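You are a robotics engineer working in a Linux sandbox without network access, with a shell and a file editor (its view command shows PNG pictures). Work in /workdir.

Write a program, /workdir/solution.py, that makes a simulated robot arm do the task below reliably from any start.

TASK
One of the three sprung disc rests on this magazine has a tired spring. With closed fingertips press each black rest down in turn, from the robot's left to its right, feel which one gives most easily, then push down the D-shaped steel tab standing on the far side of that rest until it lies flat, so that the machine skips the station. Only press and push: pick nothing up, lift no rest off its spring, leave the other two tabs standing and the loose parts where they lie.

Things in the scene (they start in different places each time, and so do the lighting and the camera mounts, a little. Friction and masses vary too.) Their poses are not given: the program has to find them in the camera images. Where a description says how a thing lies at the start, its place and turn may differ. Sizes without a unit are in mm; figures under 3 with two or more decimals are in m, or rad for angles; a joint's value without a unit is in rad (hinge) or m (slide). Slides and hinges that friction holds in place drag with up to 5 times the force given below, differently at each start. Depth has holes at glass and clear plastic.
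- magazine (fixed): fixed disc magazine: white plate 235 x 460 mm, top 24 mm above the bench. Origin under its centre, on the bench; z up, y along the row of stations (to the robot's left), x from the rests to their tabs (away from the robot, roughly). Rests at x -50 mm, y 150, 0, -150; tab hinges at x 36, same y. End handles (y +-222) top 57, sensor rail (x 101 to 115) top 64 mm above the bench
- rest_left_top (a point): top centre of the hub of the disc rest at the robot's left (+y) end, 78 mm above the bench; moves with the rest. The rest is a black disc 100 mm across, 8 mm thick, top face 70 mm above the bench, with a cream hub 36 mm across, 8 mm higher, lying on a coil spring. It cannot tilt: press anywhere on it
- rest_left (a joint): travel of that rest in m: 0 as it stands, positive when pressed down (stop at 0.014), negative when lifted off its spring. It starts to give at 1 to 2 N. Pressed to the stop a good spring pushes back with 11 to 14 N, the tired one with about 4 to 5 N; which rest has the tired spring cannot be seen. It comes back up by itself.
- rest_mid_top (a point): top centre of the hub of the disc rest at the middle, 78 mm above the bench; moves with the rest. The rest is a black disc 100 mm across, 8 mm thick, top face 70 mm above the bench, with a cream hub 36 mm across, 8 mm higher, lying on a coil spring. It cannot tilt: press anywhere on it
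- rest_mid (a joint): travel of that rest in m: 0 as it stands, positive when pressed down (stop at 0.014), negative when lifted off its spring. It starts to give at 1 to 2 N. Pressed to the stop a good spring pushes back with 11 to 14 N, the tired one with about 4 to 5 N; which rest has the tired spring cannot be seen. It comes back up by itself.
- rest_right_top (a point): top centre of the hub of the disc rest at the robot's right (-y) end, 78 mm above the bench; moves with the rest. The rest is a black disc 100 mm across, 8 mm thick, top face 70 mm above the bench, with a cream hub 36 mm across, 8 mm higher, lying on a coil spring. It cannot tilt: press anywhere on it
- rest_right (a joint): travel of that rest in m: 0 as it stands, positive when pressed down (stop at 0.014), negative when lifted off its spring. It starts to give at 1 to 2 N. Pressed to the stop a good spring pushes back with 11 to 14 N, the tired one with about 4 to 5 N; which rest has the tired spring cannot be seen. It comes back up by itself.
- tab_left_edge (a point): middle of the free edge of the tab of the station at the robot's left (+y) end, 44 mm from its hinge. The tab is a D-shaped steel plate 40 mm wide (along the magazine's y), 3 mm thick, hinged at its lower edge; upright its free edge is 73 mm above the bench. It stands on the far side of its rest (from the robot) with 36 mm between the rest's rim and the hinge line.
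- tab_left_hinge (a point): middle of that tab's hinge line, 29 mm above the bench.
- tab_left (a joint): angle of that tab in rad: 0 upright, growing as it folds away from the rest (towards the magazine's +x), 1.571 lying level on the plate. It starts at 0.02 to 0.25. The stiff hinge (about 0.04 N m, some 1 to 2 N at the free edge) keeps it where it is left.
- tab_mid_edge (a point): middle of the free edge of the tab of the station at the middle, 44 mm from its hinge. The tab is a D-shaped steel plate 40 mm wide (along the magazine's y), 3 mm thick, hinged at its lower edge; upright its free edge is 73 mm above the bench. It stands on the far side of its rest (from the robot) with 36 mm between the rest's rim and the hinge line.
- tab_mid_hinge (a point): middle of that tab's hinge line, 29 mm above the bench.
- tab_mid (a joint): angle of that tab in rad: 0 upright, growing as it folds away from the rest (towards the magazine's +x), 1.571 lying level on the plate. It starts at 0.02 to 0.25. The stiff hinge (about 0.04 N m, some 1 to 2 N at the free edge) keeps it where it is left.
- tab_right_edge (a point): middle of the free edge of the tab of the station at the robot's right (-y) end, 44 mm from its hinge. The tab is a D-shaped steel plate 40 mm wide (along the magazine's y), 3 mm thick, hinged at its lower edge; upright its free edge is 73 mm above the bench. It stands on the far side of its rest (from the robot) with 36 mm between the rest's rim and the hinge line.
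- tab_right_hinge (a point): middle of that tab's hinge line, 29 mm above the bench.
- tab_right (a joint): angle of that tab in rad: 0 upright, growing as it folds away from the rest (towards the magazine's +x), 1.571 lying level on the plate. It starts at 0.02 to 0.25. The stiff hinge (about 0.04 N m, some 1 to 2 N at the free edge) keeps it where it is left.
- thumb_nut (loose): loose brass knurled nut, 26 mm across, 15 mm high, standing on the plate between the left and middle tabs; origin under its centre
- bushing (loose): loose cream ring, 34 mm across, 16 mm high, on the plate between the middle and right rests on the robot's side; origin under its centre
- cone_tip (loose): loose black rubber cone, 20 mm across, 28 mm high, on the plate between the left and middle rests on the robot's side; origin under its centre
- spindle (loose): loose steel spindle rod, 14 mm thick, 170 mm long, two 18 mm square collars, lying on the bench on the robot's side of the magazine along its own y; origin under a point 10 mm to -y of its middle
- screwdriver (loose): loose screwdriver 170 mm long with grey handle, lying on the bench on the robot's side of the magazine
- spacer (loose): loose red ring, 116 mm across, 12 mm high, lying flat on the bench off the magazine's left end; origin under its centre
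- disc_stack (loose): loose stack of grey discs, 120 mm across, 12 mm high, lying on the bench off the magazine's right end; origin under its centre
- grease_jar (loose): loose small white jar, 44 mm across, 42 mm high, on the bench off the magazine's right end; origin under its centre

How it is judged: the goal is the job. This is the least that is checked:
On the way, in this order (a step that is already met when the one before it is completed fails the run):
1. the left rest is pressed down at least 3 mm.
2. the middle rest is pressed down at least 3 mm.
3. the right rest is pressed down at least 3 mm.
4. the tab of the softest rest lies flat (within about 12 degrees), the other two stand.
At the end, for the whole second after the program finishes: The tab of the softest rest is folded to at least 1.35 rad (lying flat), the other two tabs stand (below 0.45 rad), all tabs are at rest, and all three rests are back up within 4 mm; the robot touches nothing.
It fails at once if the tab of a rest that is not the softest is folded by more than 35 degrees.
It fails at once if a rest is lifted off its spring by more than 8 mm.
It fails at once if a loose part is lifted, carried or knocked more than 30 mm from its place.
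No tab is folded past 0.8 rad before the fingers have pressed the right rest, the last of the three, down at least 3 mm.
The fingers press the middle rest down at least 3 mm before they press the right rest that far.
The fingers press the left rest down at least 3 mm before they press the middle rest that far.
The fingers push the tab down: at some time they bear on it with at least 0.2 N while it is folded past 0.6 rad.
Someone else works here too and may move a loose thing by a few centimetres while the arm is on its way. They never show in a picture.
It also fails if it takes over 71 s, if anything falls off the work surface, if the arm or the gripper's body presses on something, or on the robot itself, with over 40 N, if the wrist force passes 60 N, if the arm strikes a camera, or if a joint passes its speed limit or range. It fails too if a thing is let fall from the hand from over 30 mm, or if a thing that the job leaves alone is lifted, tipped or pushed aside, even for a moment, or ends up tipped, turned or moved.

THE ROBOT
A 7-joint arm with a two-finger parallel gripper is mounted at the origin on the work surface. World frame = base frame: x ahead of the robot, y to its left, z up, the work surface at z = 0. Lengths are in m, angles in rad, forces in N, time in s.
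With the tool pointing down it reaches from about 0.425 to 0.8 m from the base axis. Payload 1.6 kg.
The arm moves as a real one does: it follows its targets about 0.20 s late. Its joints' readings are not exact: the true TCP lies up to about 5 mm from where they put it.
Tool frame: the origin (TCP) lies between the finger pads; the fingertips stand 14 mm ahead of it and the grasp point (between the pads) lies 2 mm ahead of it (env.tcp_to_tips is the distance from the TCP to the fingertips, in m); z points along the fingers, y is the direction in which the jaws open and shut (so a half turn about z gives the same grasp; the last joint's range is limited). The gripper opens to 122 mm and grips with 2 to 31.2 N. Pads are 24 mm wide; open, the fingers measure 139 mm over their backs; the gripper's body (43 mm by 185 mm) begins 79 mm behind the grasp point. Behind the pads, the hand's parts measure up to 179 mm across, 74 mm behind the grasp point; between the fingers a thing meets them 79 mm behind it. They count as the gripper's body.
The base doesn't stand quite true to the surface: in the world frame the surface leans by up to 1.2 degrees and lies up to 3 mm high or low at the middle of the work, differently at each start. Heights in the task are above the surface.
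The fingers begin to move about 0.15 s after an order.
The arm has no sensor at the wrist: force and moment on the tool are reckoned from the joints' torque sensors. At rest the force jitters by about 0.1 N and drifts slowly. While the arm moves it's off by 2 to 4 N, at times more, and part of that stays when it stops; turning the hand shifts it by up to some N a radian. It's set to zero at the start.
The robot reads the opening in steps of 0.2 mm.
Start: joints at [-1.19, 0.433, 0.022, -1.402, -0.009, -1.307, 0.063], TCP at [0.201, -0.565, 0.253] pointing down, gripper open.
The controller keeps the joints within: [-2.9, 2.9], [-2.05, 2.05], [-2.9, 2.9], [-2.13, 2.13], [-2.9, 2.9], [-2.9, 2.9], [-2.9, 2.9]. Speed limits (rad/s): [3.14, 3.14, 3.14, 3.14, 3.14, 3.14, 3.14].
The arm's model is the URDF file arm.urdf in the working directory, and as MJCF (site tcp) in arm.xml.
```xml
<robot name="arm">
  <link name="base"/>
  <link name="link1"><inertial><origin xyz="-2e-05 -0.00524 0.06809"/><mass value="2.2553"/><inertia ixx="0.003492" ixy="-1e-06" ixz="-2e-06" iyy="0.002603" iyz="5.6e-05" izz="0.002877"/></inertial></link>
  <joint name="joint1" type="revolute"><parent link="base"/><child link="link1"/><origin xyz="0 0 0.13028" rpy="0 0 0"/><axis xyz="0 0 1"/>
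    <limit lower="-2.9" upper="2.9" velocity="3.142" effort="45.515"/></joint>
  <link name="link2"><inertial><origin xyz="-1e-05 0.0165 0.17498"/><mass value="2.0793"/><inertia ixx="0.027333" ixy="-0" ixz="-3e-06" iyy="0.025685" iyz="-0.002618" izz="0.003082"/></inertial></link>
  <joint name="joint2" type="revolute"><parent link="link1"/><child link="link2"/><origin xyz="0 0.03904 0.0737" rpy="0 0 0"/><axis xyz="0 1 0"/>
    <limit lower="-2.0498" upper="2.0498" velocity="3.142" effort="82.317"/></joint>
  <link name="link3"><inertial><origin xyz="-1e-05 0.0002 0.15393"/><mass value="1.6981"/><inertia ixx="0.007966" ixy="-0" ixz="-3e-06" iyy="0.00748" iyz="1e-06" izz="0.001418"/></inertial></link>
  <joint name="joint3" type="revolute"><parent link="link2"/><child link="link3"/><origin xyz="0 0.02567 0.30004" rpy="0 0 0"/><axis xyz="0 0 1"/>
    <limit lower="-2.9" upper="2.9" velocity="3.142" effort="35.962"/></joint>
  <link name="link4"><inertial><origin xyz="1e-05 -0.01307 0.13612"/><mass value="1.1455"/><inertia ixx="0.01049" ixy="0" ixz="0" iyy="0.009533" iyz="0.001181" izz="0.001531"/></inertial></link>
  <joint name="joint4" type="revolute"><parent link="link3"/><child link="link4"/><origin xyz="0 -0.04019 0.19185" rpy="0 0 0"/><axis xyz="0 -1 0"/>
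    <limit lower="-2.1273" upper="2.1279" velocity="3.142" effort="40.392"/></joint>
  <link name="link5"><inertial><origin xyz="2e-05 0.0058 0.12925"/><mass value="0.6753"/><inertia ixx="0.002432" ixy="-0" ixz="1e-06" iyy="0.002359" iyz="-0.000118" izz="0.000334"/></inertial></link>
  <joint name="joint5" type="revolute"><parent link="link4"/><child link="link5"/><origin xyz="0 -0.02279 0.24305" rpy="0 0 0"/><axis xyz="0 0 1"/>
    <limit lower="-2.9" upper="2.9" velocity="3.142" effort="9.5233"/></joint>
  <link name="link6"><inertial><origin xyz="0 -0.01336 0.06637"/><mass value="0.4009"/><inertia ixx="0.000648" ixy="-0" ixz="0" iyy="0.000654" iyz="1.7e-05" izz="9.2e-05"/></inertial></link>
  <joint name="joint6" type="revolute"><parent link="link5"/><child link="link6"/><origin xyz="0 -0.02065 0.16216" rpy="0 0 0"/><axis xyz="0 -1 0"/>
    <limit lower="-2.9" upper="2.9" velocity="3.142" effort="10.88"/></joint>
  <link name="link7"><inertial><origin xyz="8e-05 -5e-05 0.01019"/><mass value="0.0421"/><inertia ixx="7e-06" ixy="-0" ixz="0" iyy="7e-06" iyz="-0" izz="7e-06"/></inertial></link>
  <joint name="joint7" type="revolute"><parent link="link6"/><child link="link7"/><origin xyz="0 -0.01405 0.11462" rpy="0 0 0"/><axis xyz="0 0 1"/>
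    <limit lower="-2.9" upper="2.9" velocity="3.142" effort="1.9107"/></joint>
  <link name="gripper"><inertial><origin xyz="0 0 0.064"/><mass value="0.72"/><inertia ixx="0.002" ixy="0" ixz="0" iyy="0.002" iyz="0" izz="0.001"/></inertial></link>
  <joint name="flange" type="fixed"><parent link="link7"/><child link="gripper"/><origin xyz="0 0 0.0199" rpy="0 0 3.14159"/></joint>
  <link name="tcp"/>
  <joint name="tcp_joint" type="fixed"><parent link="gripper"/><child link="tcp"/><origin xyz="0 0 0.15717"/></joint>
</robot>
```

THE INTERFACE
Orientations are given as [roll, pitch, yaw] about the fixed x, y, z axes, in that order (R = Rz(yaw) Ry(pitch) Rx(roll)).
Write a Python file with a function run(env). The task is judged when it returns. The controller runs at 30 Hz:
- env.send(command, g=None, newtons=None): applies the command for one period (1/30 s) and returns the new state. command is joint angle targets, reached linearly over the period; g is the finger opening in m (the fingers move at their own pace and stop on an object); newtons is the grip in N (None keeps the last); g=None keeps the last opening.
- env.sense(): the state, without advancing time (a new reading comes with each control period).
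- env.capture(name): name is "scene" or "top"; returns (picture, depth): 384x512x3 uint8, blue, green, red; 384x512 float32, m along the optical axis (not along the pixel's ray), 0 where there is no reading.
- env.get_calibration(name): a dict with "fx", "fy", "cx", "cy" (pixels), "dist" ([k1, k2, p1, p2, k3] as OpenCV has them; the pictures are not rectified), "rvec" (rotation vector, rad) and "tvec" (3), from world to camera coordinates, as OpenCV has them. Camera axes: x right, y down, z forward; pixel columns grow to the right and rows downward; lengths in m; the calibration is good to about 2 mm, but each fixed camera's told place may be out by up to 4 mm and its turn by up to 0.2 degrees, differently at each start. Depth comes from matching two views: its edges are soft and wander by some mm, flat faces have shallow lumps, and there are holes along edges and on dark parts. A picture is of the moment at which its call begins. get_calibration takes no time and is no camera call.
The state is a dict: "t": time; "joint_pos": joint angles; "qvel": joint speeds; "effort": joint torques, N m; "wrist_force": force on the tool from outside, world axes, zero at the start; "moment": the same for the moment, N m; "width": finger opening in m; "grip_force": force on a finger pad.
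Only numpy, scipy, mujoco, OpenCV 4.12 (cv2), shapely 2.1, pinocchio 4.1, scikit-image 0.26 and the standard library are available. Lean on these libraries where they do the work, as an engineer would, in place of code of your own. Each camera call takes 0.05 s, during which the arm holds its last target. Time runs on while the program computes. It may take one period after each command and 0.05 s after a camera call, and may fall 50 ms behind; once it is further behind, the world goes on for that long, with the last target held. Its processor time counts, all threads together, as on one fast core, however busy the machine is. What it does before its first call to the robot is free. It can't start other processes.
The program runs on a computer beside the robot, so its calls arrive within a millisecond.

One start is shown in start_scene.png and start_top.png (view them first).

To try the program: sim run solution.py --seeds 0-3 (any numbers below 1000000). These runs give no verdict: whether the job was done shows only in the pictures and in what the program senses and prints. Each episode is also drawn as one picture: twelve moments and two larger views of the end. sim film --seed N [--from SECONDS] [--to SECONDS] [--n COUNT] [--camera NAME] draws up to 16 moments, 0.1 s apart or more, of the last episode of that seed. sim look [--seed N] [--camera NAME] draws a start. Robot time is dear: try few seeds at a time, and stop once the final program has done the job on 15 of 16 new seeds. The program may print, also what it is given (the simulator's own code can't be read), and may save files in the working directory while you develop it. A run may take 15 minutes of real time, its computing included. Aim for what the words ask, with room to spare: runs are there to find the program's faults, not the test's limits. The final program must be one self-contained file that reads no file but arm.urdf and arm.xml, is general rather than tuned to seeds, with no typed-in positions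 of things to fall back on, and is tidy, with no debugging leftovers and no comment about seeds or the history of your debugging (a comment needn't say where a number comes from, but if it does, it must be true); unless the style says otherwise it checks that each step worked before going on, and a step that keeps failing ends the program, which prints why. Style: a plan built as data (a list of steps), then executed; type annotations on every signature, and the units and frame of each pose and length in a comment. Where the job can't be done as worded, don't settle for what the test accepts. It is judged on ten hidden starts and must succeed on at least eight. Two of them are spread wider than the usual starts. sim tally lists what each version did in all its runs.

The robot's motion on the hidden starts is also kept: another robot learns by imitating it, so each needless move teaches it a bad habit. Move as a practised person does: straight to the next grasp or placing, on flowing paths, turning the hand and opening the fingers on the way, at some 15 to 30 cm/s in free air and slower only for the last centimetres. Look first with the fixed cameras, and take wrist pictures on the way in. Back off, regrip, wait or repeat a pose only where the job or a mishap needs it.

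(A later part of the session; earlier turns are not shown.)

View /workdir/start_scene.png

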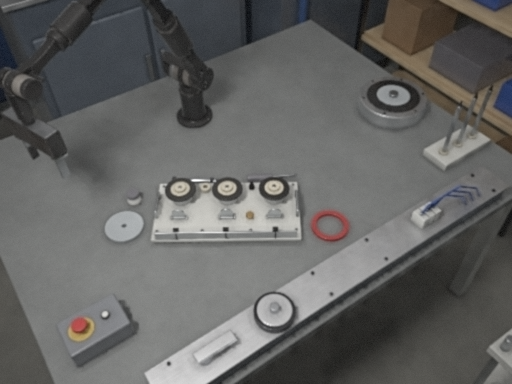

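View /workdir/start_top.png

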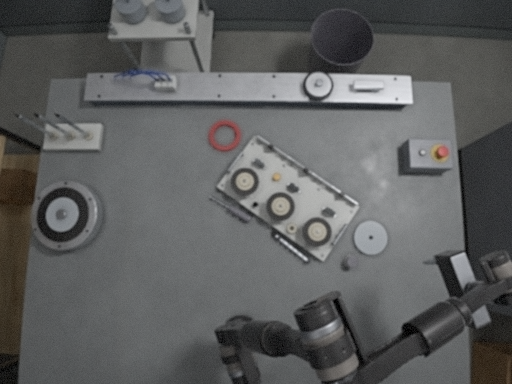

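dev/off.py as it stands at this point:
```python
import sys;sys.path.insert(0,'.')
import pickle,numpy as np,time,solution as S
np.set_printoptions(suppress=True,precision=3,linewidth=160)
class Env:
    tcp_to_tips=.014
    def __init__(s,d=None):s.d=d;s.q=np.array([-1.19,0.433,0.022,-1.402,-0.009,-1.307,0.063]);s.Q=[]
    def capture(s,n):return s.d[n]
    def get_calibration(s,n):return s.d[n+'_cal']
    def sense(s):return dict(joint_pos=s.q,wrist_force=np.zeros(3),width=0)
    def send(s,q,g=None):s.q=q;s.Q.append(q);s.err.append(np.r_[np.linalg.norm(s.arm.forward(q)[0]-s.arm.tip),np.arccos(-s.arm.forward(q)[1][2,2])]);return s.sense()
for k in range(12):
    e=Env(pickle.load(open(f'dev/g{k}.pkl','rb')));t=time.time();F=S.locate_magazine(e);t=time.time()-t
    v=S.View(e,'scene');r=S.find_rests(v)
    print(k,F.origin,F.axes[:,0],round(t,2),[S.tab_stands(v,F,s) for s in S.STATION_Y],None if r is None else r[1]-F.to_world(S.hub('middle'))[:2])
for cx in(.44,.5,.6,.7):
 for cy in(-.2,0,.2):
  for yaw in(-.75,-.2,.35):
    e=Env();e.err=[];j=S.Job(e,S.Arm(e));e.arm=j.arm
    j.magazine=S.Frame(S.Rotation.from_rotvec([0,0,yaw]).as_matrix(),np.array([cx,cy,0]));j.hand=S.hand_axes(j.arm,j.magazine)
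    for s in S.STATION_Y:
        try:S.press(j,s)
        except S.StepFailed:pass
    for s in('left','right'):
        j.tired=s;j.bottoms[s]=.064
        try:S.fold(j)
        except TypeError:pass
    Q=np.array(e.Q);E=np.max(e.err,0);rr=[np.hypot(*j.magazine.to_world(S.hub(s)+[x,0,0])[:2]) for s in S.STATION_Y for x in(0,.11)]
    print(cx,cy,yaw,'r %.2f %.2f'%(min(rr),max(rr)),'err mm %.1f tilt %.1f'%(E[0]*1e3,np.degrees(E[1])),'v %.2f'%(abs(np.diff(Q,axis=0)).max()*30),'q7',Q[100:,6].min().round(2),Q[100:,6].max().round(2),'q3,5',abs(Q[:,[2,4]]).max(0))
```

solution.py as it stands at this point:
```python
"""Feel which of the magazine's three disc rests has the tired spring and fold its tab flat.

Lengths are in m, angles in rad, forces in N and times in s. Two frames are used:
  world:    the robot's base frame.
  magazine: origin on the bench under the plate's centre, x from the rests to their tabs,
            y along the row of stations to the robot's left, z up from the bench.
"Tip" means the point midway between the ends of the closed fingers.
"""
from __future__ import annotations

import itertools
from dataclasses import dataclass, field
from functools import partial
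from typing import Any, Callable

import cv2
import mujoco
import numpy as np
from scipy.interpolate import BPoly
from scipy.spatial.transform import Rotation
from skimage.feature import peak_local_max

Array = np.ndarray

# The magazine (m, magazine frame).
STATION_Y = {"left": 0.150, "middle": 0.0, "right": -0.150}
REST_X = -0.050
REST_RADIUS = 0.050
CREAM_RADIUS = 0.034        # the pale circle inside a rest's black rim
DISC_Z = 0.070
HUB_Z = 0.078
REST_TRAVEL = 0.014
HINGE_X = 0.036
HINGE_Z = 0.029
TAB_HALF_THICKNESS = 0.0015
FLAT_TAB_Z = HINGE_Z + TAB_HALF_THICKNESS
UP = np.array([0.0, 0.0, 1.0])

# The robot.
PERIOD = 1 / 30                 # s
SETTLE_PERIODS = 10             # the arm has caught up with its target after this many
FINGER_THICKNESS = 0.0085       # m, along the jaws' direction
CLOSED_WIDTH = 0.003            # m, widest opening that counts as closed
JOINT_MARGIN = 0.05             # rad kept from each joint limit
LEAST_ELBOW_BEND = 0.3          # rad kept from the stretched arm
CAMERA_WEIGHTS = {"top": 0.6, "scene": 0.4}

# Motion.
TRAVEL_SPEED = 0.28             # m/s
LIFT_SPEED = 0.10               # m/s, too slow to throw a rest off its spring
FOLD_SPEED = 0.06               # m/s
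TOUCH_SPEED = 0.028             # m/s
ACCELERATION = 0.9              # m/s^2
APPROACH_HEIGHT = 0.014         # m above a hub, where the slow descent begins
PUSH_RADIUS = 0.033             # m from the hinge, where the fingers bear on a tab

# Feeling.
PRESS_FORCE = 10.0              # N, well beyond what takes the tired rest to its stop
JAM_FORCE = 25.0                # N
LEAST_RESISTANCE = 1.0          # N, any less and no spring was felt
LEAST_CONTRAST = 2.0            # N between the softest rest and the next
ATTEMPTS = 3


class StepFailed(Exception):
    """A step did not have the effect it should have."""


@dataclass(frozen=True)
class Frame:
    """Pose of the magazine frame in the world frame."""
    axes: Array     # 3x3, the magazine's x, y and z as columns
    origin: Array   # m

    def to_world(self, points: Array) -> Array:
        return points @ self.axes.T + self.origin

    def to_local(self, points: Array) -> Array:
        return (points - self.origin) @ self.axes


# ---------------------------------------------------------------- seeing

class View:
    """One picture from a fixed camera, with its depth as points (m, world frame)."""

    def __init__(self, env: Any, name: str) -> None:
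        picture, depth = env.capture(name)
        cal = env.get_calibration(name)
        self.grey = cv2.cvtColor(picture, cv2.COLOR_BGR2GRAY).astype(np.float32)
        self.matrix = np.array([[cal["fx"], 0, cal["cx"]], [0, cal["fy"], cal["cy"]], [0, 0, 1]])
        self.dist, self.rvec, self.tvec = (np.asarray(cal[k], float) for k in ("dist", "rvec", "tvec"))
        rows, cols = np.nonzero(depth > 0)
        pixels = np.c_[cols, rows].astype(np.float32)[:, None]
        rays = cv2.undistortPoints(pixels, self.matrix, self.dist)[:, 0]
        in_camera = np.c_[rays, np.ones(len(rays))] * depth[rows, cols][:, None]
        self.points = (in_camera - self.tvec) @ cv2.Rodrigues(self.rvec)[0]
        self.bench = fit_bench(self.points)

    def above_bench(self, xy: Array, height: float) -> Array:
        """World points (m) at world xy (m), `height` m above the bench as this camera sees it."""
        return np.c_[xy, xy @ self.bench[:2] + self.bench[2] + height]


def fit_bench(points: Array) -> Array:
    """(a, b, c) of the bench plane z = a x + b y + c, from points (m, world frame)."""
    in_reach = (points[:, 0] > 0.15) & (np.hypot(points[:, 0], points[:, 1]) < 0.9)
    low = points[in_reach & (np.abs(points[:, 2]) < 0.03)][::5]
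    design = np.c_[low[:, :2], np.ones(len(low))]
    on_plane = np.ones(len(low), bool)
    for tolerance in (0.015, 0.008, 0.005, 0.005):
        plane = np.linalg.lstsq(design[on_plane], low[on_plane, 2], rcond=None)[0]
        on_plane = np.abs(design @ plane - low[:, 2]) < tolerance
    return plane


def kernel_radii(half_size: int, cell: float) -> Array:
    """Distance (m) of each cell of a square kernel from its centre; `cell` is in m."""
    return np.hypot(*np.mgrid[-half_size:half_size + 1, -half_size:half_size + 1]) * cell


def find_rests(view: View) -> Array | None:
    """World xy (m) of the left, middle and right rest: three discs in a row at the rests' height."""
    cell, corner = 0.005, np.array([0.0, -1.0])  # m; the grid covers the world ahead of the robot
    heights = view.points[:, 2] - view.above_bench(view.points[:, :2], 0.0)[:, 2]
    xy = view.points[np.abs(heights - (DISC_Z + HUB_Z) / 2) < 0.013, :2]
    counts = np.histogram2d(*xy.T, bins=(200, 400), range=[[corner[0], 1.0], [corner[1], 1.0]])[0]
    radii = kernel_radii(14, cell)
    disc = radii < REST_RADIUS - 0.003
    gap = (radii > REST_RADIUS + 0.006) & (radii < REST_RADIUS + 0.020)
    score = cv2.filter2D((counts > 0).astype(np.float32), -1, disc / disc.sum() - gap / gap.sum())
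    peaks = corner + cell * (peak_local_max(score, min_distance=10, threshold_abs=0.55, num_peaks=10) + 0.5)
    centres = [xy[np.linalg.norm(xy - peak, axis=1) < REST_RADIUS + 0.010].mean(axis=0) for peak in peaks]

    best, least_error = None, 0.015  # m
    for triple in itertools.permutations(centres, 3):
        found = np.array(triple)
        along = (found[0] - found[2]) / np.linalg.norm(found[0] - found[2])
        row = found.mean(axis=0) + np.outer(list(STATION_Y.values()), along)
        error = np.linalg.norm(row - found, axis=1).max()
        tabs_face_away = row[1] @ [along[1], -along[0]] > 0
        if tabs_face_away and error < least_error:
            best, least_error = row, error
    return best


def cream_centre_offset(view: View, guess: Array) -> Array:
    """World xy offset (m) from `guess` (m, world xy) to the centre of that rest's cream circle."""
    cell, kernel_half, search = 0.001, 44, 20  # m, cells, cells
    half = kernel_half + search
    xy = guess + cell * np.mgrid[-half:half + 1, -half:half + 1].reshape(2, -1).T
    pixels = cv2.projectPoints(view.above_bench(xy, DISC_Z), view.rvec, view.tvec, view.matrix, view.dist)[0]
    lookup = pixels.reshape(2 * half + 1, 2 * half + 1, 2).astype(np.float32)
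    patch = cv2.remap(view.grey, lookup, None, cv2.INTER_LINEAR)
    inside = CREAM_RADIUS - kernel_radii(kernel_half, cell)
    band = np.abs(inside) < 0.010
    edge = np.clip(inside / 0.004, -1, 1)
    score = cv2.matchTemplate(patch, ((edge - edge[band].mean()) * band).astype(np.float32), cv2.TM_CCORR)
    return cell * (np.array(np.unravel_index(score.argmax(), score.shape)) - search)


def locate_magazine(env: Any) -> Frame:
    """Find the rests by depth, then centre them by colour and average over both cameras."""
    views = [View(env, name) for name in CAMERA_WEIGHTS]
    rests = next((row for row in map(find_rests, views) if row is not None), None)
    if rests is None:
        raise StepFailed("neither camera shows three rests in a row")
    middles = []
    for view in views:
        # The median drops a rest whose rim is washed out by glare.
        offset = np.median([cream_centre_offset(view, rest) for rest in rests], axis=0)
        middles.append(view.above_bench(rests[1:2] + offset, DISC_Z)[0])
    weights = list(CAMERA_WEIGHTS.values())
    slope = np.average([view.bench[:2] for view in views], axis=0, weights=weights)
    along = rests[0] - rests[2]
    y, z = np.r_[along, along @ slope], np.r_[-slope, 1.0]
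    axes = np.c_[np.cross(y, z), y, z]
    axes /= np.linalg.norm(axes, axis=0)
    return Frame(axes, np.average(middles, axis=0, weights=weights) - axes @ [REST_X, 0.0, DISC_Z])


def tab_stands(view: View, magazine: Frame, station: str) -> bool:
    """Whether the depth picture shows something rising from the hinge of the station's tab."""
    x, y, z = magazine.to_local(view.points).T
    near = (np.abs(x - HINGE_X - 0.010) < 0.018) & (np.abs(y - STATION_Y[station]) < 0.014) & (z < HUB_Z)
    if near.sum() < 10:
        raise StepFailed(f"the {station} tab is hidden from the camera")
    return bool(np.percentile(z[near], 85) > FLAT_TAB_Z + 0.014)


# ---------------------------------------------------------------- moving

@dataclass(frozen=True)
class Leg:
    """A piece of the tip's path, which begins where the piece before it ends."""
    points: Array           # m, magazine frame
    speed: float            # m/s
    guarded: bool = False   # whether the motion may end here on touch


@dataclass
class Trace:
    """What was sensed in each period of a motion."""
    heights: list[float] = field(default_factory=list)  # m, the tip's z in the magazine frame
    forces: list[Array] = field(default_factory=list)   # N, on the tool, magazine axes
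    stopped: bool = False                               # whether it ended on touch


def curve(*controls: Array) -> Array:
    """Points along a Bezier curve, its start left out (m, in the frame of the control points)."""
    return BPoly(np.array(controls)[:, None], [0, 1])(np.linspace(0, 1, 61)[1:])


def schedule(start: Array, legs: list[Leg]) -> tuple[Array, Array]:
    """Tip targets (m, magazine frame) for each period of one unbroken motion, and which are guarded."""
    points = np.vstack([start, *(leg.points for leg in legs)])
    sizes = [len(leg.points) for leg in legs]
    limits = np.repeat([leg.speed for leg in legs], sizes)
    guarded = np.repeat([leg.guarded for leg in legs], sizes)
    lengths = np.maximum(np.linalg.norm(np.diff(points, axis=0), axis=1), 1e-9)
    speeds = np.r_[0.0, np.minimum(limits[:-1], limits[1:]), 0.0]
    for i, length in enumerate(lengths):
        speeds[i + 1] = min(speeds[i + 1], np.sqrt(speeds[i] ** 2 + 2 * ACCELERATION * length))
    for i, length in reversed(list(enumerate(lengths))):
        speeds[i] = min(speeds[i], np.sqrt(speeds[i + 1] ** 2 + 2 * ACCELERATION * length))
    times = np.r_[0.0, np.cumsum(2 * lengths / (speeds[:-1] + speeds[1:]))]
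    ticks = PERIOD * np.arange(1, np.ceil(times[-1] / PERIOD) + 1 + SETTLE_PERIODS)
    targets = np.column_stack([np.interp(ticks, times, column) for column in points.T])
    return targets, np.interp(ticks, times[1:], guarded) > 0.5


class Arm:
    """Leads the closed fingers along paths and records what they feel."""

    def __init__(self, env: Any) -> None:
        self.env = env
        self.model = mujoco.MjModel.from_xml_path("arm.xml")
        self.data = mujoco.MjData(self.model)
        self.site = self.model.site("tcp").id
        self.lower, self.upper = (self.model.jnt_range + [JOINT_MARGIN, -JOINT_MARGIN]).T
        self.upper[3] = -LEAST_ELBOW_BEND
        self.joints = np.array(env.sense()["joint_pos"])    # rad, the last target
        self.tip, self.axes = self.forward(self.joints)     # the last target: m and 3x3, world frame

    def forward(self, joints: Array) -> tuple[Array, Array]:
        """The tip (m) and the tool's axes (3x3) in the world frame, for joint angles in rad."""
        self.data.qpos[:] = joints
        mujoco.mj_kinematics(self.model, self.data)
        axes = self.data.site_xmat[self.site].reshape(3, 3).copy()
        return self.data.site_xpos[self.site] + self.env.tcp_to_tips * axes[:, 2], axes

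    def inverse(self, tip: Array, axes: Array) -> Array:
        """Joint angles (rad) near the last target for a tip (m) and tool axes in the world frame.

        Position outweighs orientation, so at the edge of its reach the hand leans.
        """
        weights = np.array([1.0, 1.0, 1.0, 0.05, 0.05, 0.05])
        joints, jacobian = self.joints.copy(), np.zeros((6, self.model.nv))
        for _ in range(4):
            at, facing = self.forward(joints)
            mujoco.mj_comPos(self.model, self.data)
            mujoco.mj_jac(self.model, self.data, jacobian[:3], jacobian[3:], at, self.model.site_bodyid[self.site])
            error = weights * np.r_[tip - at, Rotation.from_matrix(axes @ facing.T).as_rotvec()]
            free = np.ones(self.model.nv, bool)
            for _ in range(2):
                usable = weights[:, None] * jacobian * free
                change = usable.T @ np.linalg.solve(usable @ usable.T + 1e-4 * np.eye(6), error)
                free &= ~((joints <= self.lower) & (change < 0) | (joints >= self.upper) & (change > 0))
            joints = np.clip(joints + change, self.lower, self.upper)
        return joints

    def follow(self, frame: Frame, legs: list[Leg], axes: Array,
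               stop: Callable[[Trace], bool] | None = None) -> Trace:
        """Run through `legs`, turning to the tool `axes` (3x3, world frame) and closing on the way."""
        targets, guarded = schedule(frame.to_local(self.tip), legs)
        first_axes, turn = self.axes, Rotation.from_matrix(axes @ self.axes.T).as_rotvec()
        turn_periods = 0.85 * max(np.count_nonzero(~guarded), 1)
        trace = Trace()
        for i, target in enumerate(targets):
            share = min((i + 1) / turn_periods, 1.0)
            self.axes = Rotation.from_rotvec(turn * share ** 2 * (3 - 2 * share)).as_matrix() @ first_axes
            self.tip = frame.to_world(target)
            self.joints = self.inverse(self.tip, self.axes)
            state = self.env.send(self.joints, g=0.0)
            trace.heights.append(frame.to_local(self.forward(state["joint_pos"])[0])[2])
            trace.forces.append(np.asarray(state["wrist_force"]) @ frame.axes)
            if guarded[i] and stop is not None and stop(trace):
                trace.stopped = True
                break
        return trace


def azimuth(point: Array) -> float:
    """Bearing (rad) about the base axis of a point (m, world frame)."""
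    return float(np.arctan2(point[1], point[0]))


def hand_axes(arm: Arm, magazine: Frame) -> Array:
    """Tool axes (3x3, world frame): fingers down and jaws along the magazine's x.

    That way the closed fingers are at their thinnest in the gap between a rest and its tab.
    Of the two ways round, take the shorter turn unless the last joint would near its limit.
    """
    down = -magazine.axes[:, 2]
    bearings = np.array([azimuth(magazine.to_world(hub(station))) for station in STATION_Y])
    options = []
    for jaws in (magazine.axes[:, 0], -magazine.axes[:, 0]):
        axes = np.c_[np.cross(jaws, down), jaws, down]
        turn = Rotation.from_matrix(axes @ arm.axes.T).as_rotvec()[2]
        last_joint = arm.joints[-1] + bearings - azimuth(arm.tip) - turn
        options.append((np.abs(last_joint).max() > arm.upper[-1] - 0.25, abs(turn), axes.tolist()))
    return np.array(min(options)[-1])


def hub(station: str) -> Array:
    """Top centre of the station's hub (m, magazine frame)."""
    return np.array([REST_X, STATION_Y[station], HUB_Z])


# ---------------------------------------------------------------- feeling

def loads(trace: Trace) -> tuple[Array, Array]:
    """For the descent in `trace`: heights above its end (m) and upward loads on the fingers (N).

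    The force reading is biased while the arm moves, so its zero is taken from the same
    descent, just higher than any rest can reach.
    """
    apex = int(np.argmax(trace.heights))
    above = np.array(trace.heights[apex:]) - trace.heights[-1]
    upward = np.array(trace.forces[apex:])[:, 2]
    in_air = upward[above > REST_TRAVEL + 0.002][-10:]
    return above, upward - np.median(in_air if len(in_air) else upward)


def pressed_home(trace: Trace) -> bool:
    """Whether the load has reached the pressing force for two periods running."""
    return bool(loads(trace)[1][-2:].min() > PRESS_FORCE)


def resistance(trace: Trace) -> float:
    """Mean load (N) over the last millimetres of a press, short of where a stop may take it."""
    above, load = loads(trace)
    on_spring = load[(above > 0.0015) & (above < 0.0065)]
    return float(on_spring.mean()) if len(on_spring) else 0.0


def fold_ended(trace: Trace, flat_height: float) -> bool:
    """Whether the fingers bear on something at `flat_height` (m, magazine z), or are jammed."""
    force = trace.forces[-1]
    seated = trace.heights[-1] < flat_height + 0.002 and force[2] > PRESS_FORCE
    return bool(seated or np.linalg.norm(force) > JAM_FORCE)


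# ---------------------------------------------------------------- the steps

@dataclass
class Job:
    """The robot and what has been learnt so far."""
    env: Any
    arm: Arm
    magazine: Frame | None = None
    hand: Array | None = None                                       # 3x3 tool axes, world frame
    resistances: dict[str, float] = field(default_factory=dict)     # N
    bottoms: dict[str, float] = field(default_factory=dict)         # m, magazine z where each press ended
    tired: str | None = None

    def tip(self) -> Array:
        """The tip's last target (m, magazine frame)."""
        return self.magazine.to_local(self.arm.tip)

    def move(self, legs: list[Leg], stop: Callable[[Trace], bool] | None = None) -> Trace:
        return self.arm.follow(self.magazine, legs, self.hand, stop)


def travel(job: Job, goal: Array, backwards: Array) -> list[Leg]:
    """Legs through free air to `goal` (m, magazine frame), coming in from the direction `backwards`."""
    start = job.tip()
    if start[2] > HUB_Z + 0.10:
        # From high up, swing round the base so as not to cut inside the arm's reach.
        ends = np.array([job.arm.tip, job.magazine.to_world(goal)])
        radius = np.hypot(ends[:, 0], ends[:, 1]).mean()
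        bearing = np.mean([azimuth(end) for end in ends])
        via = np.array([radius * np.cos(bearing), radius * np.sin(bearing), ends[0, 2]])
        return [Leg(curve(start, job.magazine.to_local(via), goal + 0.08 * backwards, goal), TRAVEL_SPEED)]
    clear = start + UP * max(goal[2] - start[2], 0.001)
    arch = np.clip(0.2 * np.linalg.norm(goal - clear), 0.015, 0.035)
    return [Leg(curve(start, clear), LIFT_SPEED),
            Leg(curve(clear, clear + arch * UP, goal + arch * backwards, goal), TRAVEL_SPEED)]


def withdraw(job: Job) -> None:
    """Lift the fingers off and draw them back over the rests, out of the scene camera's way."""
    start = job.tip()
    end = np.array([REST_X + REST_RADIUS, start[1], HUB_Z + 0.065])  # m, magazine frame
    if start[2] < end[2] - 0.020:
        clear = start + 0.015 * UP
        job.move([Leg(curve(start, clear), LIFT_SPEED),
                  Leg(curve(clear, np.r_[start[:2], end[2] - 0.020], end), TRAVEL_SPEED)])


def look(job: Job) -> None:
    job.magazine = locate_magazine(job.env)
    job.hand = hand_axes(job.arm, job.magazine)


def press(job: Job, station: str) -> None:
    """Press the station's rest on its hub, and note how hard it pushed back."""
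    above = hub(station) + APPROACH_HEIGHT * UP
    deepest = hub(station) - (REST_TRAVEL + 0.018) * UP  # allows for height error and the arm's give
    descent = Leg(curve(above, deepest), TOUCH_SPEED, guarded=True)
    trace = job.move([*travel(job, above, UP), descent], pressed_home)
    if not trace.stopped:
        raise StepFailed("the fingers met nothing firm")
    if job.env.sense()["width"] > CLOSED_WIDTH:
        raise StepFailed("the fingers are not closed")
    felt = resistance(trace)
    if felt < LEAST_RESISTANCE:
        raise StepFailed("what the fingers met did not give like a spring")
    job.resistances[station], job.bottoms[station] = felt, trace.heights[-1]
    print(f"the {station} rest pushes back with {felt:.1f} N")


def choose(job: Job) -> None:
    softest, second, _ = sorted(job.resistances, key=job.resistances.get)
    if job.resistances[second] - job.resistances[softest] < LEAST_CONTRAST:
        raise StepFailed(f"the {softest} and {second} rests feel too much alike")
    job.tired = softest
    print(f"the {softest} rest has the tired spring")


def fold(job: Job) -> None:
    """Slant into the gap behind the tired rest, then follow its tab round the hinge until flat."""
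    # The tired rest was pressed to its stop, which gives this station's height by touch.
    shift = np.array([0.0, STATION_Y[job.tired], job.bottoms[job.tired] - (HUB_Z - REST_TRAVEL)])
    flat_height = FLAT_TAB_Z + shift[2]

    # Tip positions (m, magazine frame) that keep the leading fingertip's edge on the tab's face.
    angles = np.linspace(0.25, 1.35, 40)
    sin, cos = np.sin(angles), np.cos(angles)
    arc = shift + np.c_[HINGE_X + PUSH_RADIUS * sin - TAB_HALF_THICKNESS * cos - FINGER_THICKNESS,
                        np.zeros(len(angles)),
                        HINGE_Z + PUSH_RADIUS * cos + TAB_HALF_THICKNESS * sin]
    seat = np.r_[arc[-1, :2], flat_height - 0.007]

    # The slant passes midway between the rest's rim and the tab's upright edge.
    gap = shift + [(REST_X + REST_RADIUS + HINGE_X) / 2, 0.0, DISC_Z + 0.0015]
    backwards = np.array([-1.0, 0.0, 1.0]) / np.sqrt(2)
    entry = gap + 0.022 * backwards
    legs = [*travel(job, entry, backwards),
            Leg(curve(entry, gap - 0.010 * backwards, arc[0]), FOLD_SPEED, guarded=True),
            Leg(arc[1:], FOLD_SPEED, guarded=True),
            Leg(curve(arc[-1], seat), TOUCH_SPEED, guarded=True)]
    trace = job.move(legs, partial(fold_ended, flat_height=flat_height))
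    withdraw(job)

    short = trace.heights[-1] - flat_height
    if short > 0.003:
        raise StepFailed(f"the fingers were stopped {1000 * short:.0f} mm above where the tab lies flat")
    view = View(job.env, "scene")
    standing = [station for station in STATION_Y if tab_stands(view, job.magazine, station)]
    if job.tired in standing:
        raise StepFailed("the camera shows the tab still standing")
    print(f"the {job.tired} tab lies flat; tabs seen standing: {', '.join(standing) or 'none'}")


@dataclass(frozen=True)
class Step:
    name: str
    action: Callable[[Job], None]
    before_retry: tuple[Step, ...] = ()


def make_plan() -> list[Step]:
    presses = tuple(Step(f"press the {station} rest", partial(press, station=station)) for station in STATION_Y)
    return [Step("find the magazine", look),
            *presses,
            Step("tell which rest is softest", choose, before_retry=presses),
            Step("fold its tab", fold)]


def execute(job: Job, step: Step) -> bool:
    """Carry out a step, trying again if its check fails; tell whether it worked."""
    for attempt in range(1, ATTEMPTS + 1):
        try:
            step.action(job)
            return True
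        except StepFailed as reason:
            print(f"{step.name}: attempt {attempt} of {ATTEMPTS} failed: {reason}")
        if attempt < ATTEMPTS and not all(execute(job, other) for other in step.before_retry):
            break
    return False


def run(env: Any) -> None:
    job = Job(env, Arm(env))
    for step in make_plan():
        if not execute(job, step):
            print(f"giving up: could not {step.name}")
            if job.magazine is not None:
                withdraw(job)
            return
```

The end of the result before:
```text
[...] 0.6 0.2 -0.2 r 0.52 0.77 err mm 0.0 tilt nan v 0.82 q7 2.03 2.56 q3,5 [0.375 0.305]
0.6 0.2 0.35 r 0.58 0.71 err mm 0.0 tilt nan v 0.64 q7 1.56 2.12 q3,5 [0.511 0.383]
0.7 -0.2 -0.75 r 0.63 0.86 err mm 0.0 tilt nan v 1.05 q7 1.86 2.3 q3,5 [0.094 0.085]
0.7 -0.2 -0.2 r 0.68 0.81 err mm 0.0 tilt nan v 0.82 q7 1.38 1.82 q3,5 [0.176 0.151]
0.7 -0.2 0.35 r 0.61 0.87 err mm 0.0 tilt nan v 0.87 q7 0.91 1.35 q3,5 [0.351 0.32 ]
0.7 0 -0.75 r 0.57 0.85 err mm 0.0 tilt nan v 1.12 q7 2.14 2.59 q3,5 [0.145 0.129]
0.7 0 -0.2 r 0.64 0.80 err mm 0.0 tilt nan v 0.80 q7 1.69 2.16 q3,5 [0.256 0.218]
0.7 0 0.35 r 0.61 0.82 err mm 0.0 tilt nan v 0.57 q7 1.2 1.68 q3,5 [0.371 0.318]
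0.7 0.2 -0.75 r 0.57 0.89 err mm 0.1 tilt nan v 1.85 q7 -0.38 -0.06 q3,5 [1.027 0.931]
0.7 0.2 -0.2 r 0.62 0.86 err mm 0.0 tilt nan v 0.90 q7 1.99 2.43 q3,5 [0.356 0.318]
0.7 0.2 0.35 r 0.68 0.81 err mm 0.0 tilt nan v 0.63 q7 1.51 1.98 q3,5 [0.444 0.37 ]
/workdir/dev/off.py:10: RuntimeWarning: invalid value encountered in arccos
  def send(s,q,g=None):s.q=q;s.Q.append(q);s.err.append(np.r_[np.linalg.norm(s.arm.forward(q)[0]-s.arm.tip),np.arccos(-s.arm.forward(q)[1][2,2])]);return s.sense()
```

```bash
cd /workdir; python3 - <<'E'
s=open('solution.py').read()
def rep(a,b):
    global s
    assert s.count(a)==1,a
    s=s.replace(a,b)
rep('''        Position outweighs orientation, so at the edge of its reach the hand leans.
''','''        The upper arm is not rolled, which keeps the elbow up. Position outweighs orientation,
        so at the edge of its reach the hand leans.
''')
rep("free = np.ones(self.model.nv, bool)","free = np.arange(self.model.nv) != UPPER_ARM_ROLL")
rep("self.upper[3] =","self.upper[ELBOW] =")
rep("JOINT_MARGIN = 0.05             # rad kept from each joint limit\n","UPPER_ARM_ROLL, ELBOW = 2, 3    # joint indices\nJOINT_MARGIN = 0.04             # rad kept from each joint limit\n")
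rep("        self.bench = fit_bench(self.points)\n","        self.bench = fit_bench(self.points)\n        self.heights = self.points[:, 2] - self.above_bench(self.points[:, :2], 0.0)[:, 2]  # m above the bench\n")
rep("    heights = view.points[:, 2] - view.above_bench(view.points[:, :2], 0.0)[:, 2]\n","")
rep("np.abs(heights - (DISC","np.abs(view.heights - (DISC")
rep('''    x, y, z = magazine.to_local(view.points).T
    near = (np.abs(x - HINGE_X - 0.010) < 0.018) & (np.abs(y - STATION_Y[station]) < 0.014) & (z < HUB_Z)
    if near.sum() < 10:
''','''    x, y, _ = magazine.to_local(view.points).T
    near = (np.abs(x - HINGE_X - 0.006) < 0.018) & (np.abs(y - STATION_Y[station]) < 0.014)
    heights = view.heights[near & (view.heights < HUB_Z)]
    if len(heights) < 10:
''')
rep("np.percentile(z[near], 85)","np.percentile(heights, 85)")
open('solution.py','w').write(s)
E
sed -i 's/np.arccos(-s.arm.forward(q)\[1\]\[2,2\])/np.arccos(min(1,-s.arm.forward(q)[1][2,2]))/' dev/off.py; python3 dev/off.py
```

```text
0 [ 0.527 -0.122  0.005] [ 0.901 -0.433 -0.007] 0.1 [True, True, True] [ 0.006 -0.003]
1 [ 0.632 -0.1    0.006] [1.    0.014 0.019] 0.11 [True, True, True] [ 0.008 -0.002]
2 [ 0.624 -0.054  0.004] [0.99  0.143 0.005] 0.09 [True, True, True] [ 0.002 -0.001]
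3 [0.537 0.116 0.001] [ 0.998 -0.058 -0.012] 0.09 [True, True, True] [ 0.003 -0.005]
4 [ 0.628 -0.001 -0.006] [ 0.968 -0.249 -0.015] 0.08 [True, True, True] [ 0.006 -0.005]
5 [0.508 0.109 0.003] [0.988 0.156 0.002] 0.08 [True, True, True] [ 0.005 -0.006]
6 [ 0.603  0.013 -0.001] [ 0.991  0.135 -0.007] 0.08 [True, True, True] [ 0.008 -0.004]
7 [0.542 0.015 0.003] [ 0.881 -0.474  0.002] 0.08 [True, True, True] [ 0.006 -0.003]
8 [ 0.549 -0.046  0.003] [ 0.998 -0.064 -0.013] 0.08 [True, True, True] [ 0.004 -0.005]
9 [ 0.617  0.039 -0.003] [ 0.999  0.04  -0.012] 0.08 [True, True, True] [-0.    -0.002]
10 [ 0.633 -0.025  0.001] [ 0.984 -0.176 -0.016] 0.08 [True, True, True] [ 0.008 -0.002]
11 [ 0.565 -0.051 -0.003] [ 0.895 -0.445  0.008] 0.08 [True, True, True] [ 0.004 -0.008]
0.44 -0.2 -0.75 r 0.41 0.60 err mm 0.8 tilt 5.0 v 1.28 q7 1.64 2.29 q3,5 [0.022 0.018]
0.44 -0.2 -0.2 r 0.42 0.59 err mm 0.3 tilt 2.3 v 0.95 q7 1.1 1.76 q3,5 [0.022 0.017]
0.44 -0.2 0.35 r 0.35 0.63 err mm 2.7 tilt 16.2 v 0.66 q7 0.61 1.22 q3,5 [0.022 0.054]
0.44 0 -0.75 r 0.31 0.59 err mm 4.5 tilt 24.5 v 0.79 q7 -1.15 -0.47 q3,5 [0.022 0.07 ]
0.44 0 -0.2 r 0.39 0.55 err mm 1.4 tilt 9.1 v 0.92 q7 1.45 2.21 q3,5 [0.022 0.034]
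0.44 0 0.35 r 0.36 0.56 err mm 2.2 tilt 13.5 v 0.75 q7 0.96 1.66 q3,5 [0.022 0.047]
0.44 0.2 -0.75 r 0.33 0.64 err mm 3.8 tilt 21.2 v 0.81 q7 -0.66 -0.16 q3,5 [0.022 0.064]
0.44 0.2 -0.2 r 0.37 0.63 err mm 2.1 tilt 12.9 v 0.88 q7 1.94 2.55 q3,5 [0.022 0.046]
0.44 0.2 0.35 r 0.43 0.57 err mm 0.1 tilt 0.4 v 0.71 q7 1.4 2.06 q3,5 [0.022 0.017]
0.5 -0.2 -0.75 r 0.45 0.66 err mm 0.0 tilt 0.0 v 1.24 q7 1.72 2.29 q3,5 [0.022 0.018]
0.5 -0.2 -0.2 r 0.48 0.64 err mm 0.0 tilt 0.0 v 0.92 q7 1.17 1.76 q3,5 [0.022 0.018]
0.5 -0.2 0.35 r 0.41 0.69 err mm 0.7 tilt 4.9 v 0.62 q7 0.67 1.22 q3,5 [0.022 0.019]
0.5 0 -0.75 r 0.37 0.65 err mm 2.0 tilt 12.4 v 0.73 q7 -1.07 -0.5 q3,5 [0.022 0.044]
0.5 0 -0.2 r 0.44 0.60 err mm 0.0 tilt 0.0 v 0.88 q7 1.54 2.16 q3,5 [0.022 0.018]
0.5 0 0.35 r 0.42 0.62 err mm 0.4 tilt 2.8 v 0.68 q7 0.99 1.61 q3,5 [0.022 0.018]
0.5 0.2 -0.75 r 0.38 0.70 err mm 1.6 tilt 9.9 v 0.87 q7 -0.62 -0.21 q3,5 [0.022 0.036]
0.5 0.2 -0.2 r 0.43 0.68 err mm 0.3 tilt 1.8 v 0.84 q7 1.92 2.48 q3,5 [0.022 0.018]
0.5 0.2 0.35 r 0.49 0.62 err mm 0.0 tilt 0.0 v 0.66 q7 1.38 1.98 q3,5 [0.022 0.018]
0.6 -0.2 -0.75 r 0.54 0.76 err mm 0.0 tilt 0.0 v 1.15 q7 1.81 2.3 q3,5 [0.022 0.019]
0.6 -0.2 -0.2 r 0.58 0.72 err mm 0.0 tilt 0.0 v 0.86 q7 1.26 1.77 q3,5 [0.022 0.019]
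0.6 -0.2 0.35 r 0.51 0.78 err mm 0.0 tilt 0.0 v 0.67 q7 0.74 1.23 q3,5 [0.022 0.019]
0.6 0 -0.75 r 0.47 0.75 err mm 0.0 tilt 0.0 v 1.06 q7 2.12 2.59 q3,5 [0.022 0.019]
0.6 0 -0.2 r 0.54 0.70 err mm 0.0 tilt 0.0 v 0.83 q7 1.58 2.1 q3,5 [0.022 0.019]
0.6 0 0.35 r 0.52 0.72 err mm 0.0 tilt 0.0 v 0.59 q7 1.03 1.55 q3,5 [0.022 0.019]
0.6 0.2 -0.75 r 0.48 0.79 err mm 0.0 tilt 0.0 v 1.09 q7 -0.65 -0.29 q3,5 [0.022 0.02 ]
0.6 0.2 -0.2 r 0.52 0.77 err mm 0.0 tilt 0.0 v 0.79 q7 1.9 2.38 q3,5 [0.022 0.019]
0.6 0.2 0.35 r 0.58 0.71 err mm 0.0 tilt 0.0 v 0.59 q7 1.36 1.86 q3,5 [0.022 0.019]
0.7 -0.2 -0.75 r 0.63 0.86 err mm 0.0 tilt 0.0 v 1.06 q7 1.88 2.3 q3,5 [0.022 0.021]
0.7 -0.2 -0.2 r 0.68 0.81 err mm 0.0 tilt 0.0 v 0.80 q7 1.33 1.77 q3,5 [0.022 0.02 ]
0.7 -0.2 0.35 r 0.61 0.87 err mm 0.0 tilt 0.0 v 0.90 q7 0.8 1.23 q3,5 [0.022 0.021]
0.7 0 -0.75 r 0.57 0.85 err mm 0.0 tilt 0.0 v 1.16 q7 2.15 2.56 q3,5 [0.022 0.02 ]
0.7 0 -0.2 r 0.64 0.80 err mm 0.0 tilt 0.0 v 0.77 q7 1.61 2.06 q3,5 [0.022 0.02 ]
0.7 0 0.35 r 0.61 0.82 err mm 0.0 tilt 0.0 v 0.59 q7 1.06 1.5 q3,5 [0.022 0.02 ]
0.7 0.2 -0.75 r 0.57 0.89 err mm 0.5 tilt 3.1 v 2.06 q7 -0.68 -0.35 q3,5 [0.022 0.024]
0.7 0.2 -0.2 r 0.62 0.86 err mm 0.0 tilt 0.0 v 0.94 q7 1.88 2.31 q3,5 [0.022 0.021]
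0.7 0.2 0.35 r 0.68 0.81 err mm 0.0 tilt 0.0 v 0.65 q7 1.34 1.78 q3,5 [0.022 0.02 ]
```

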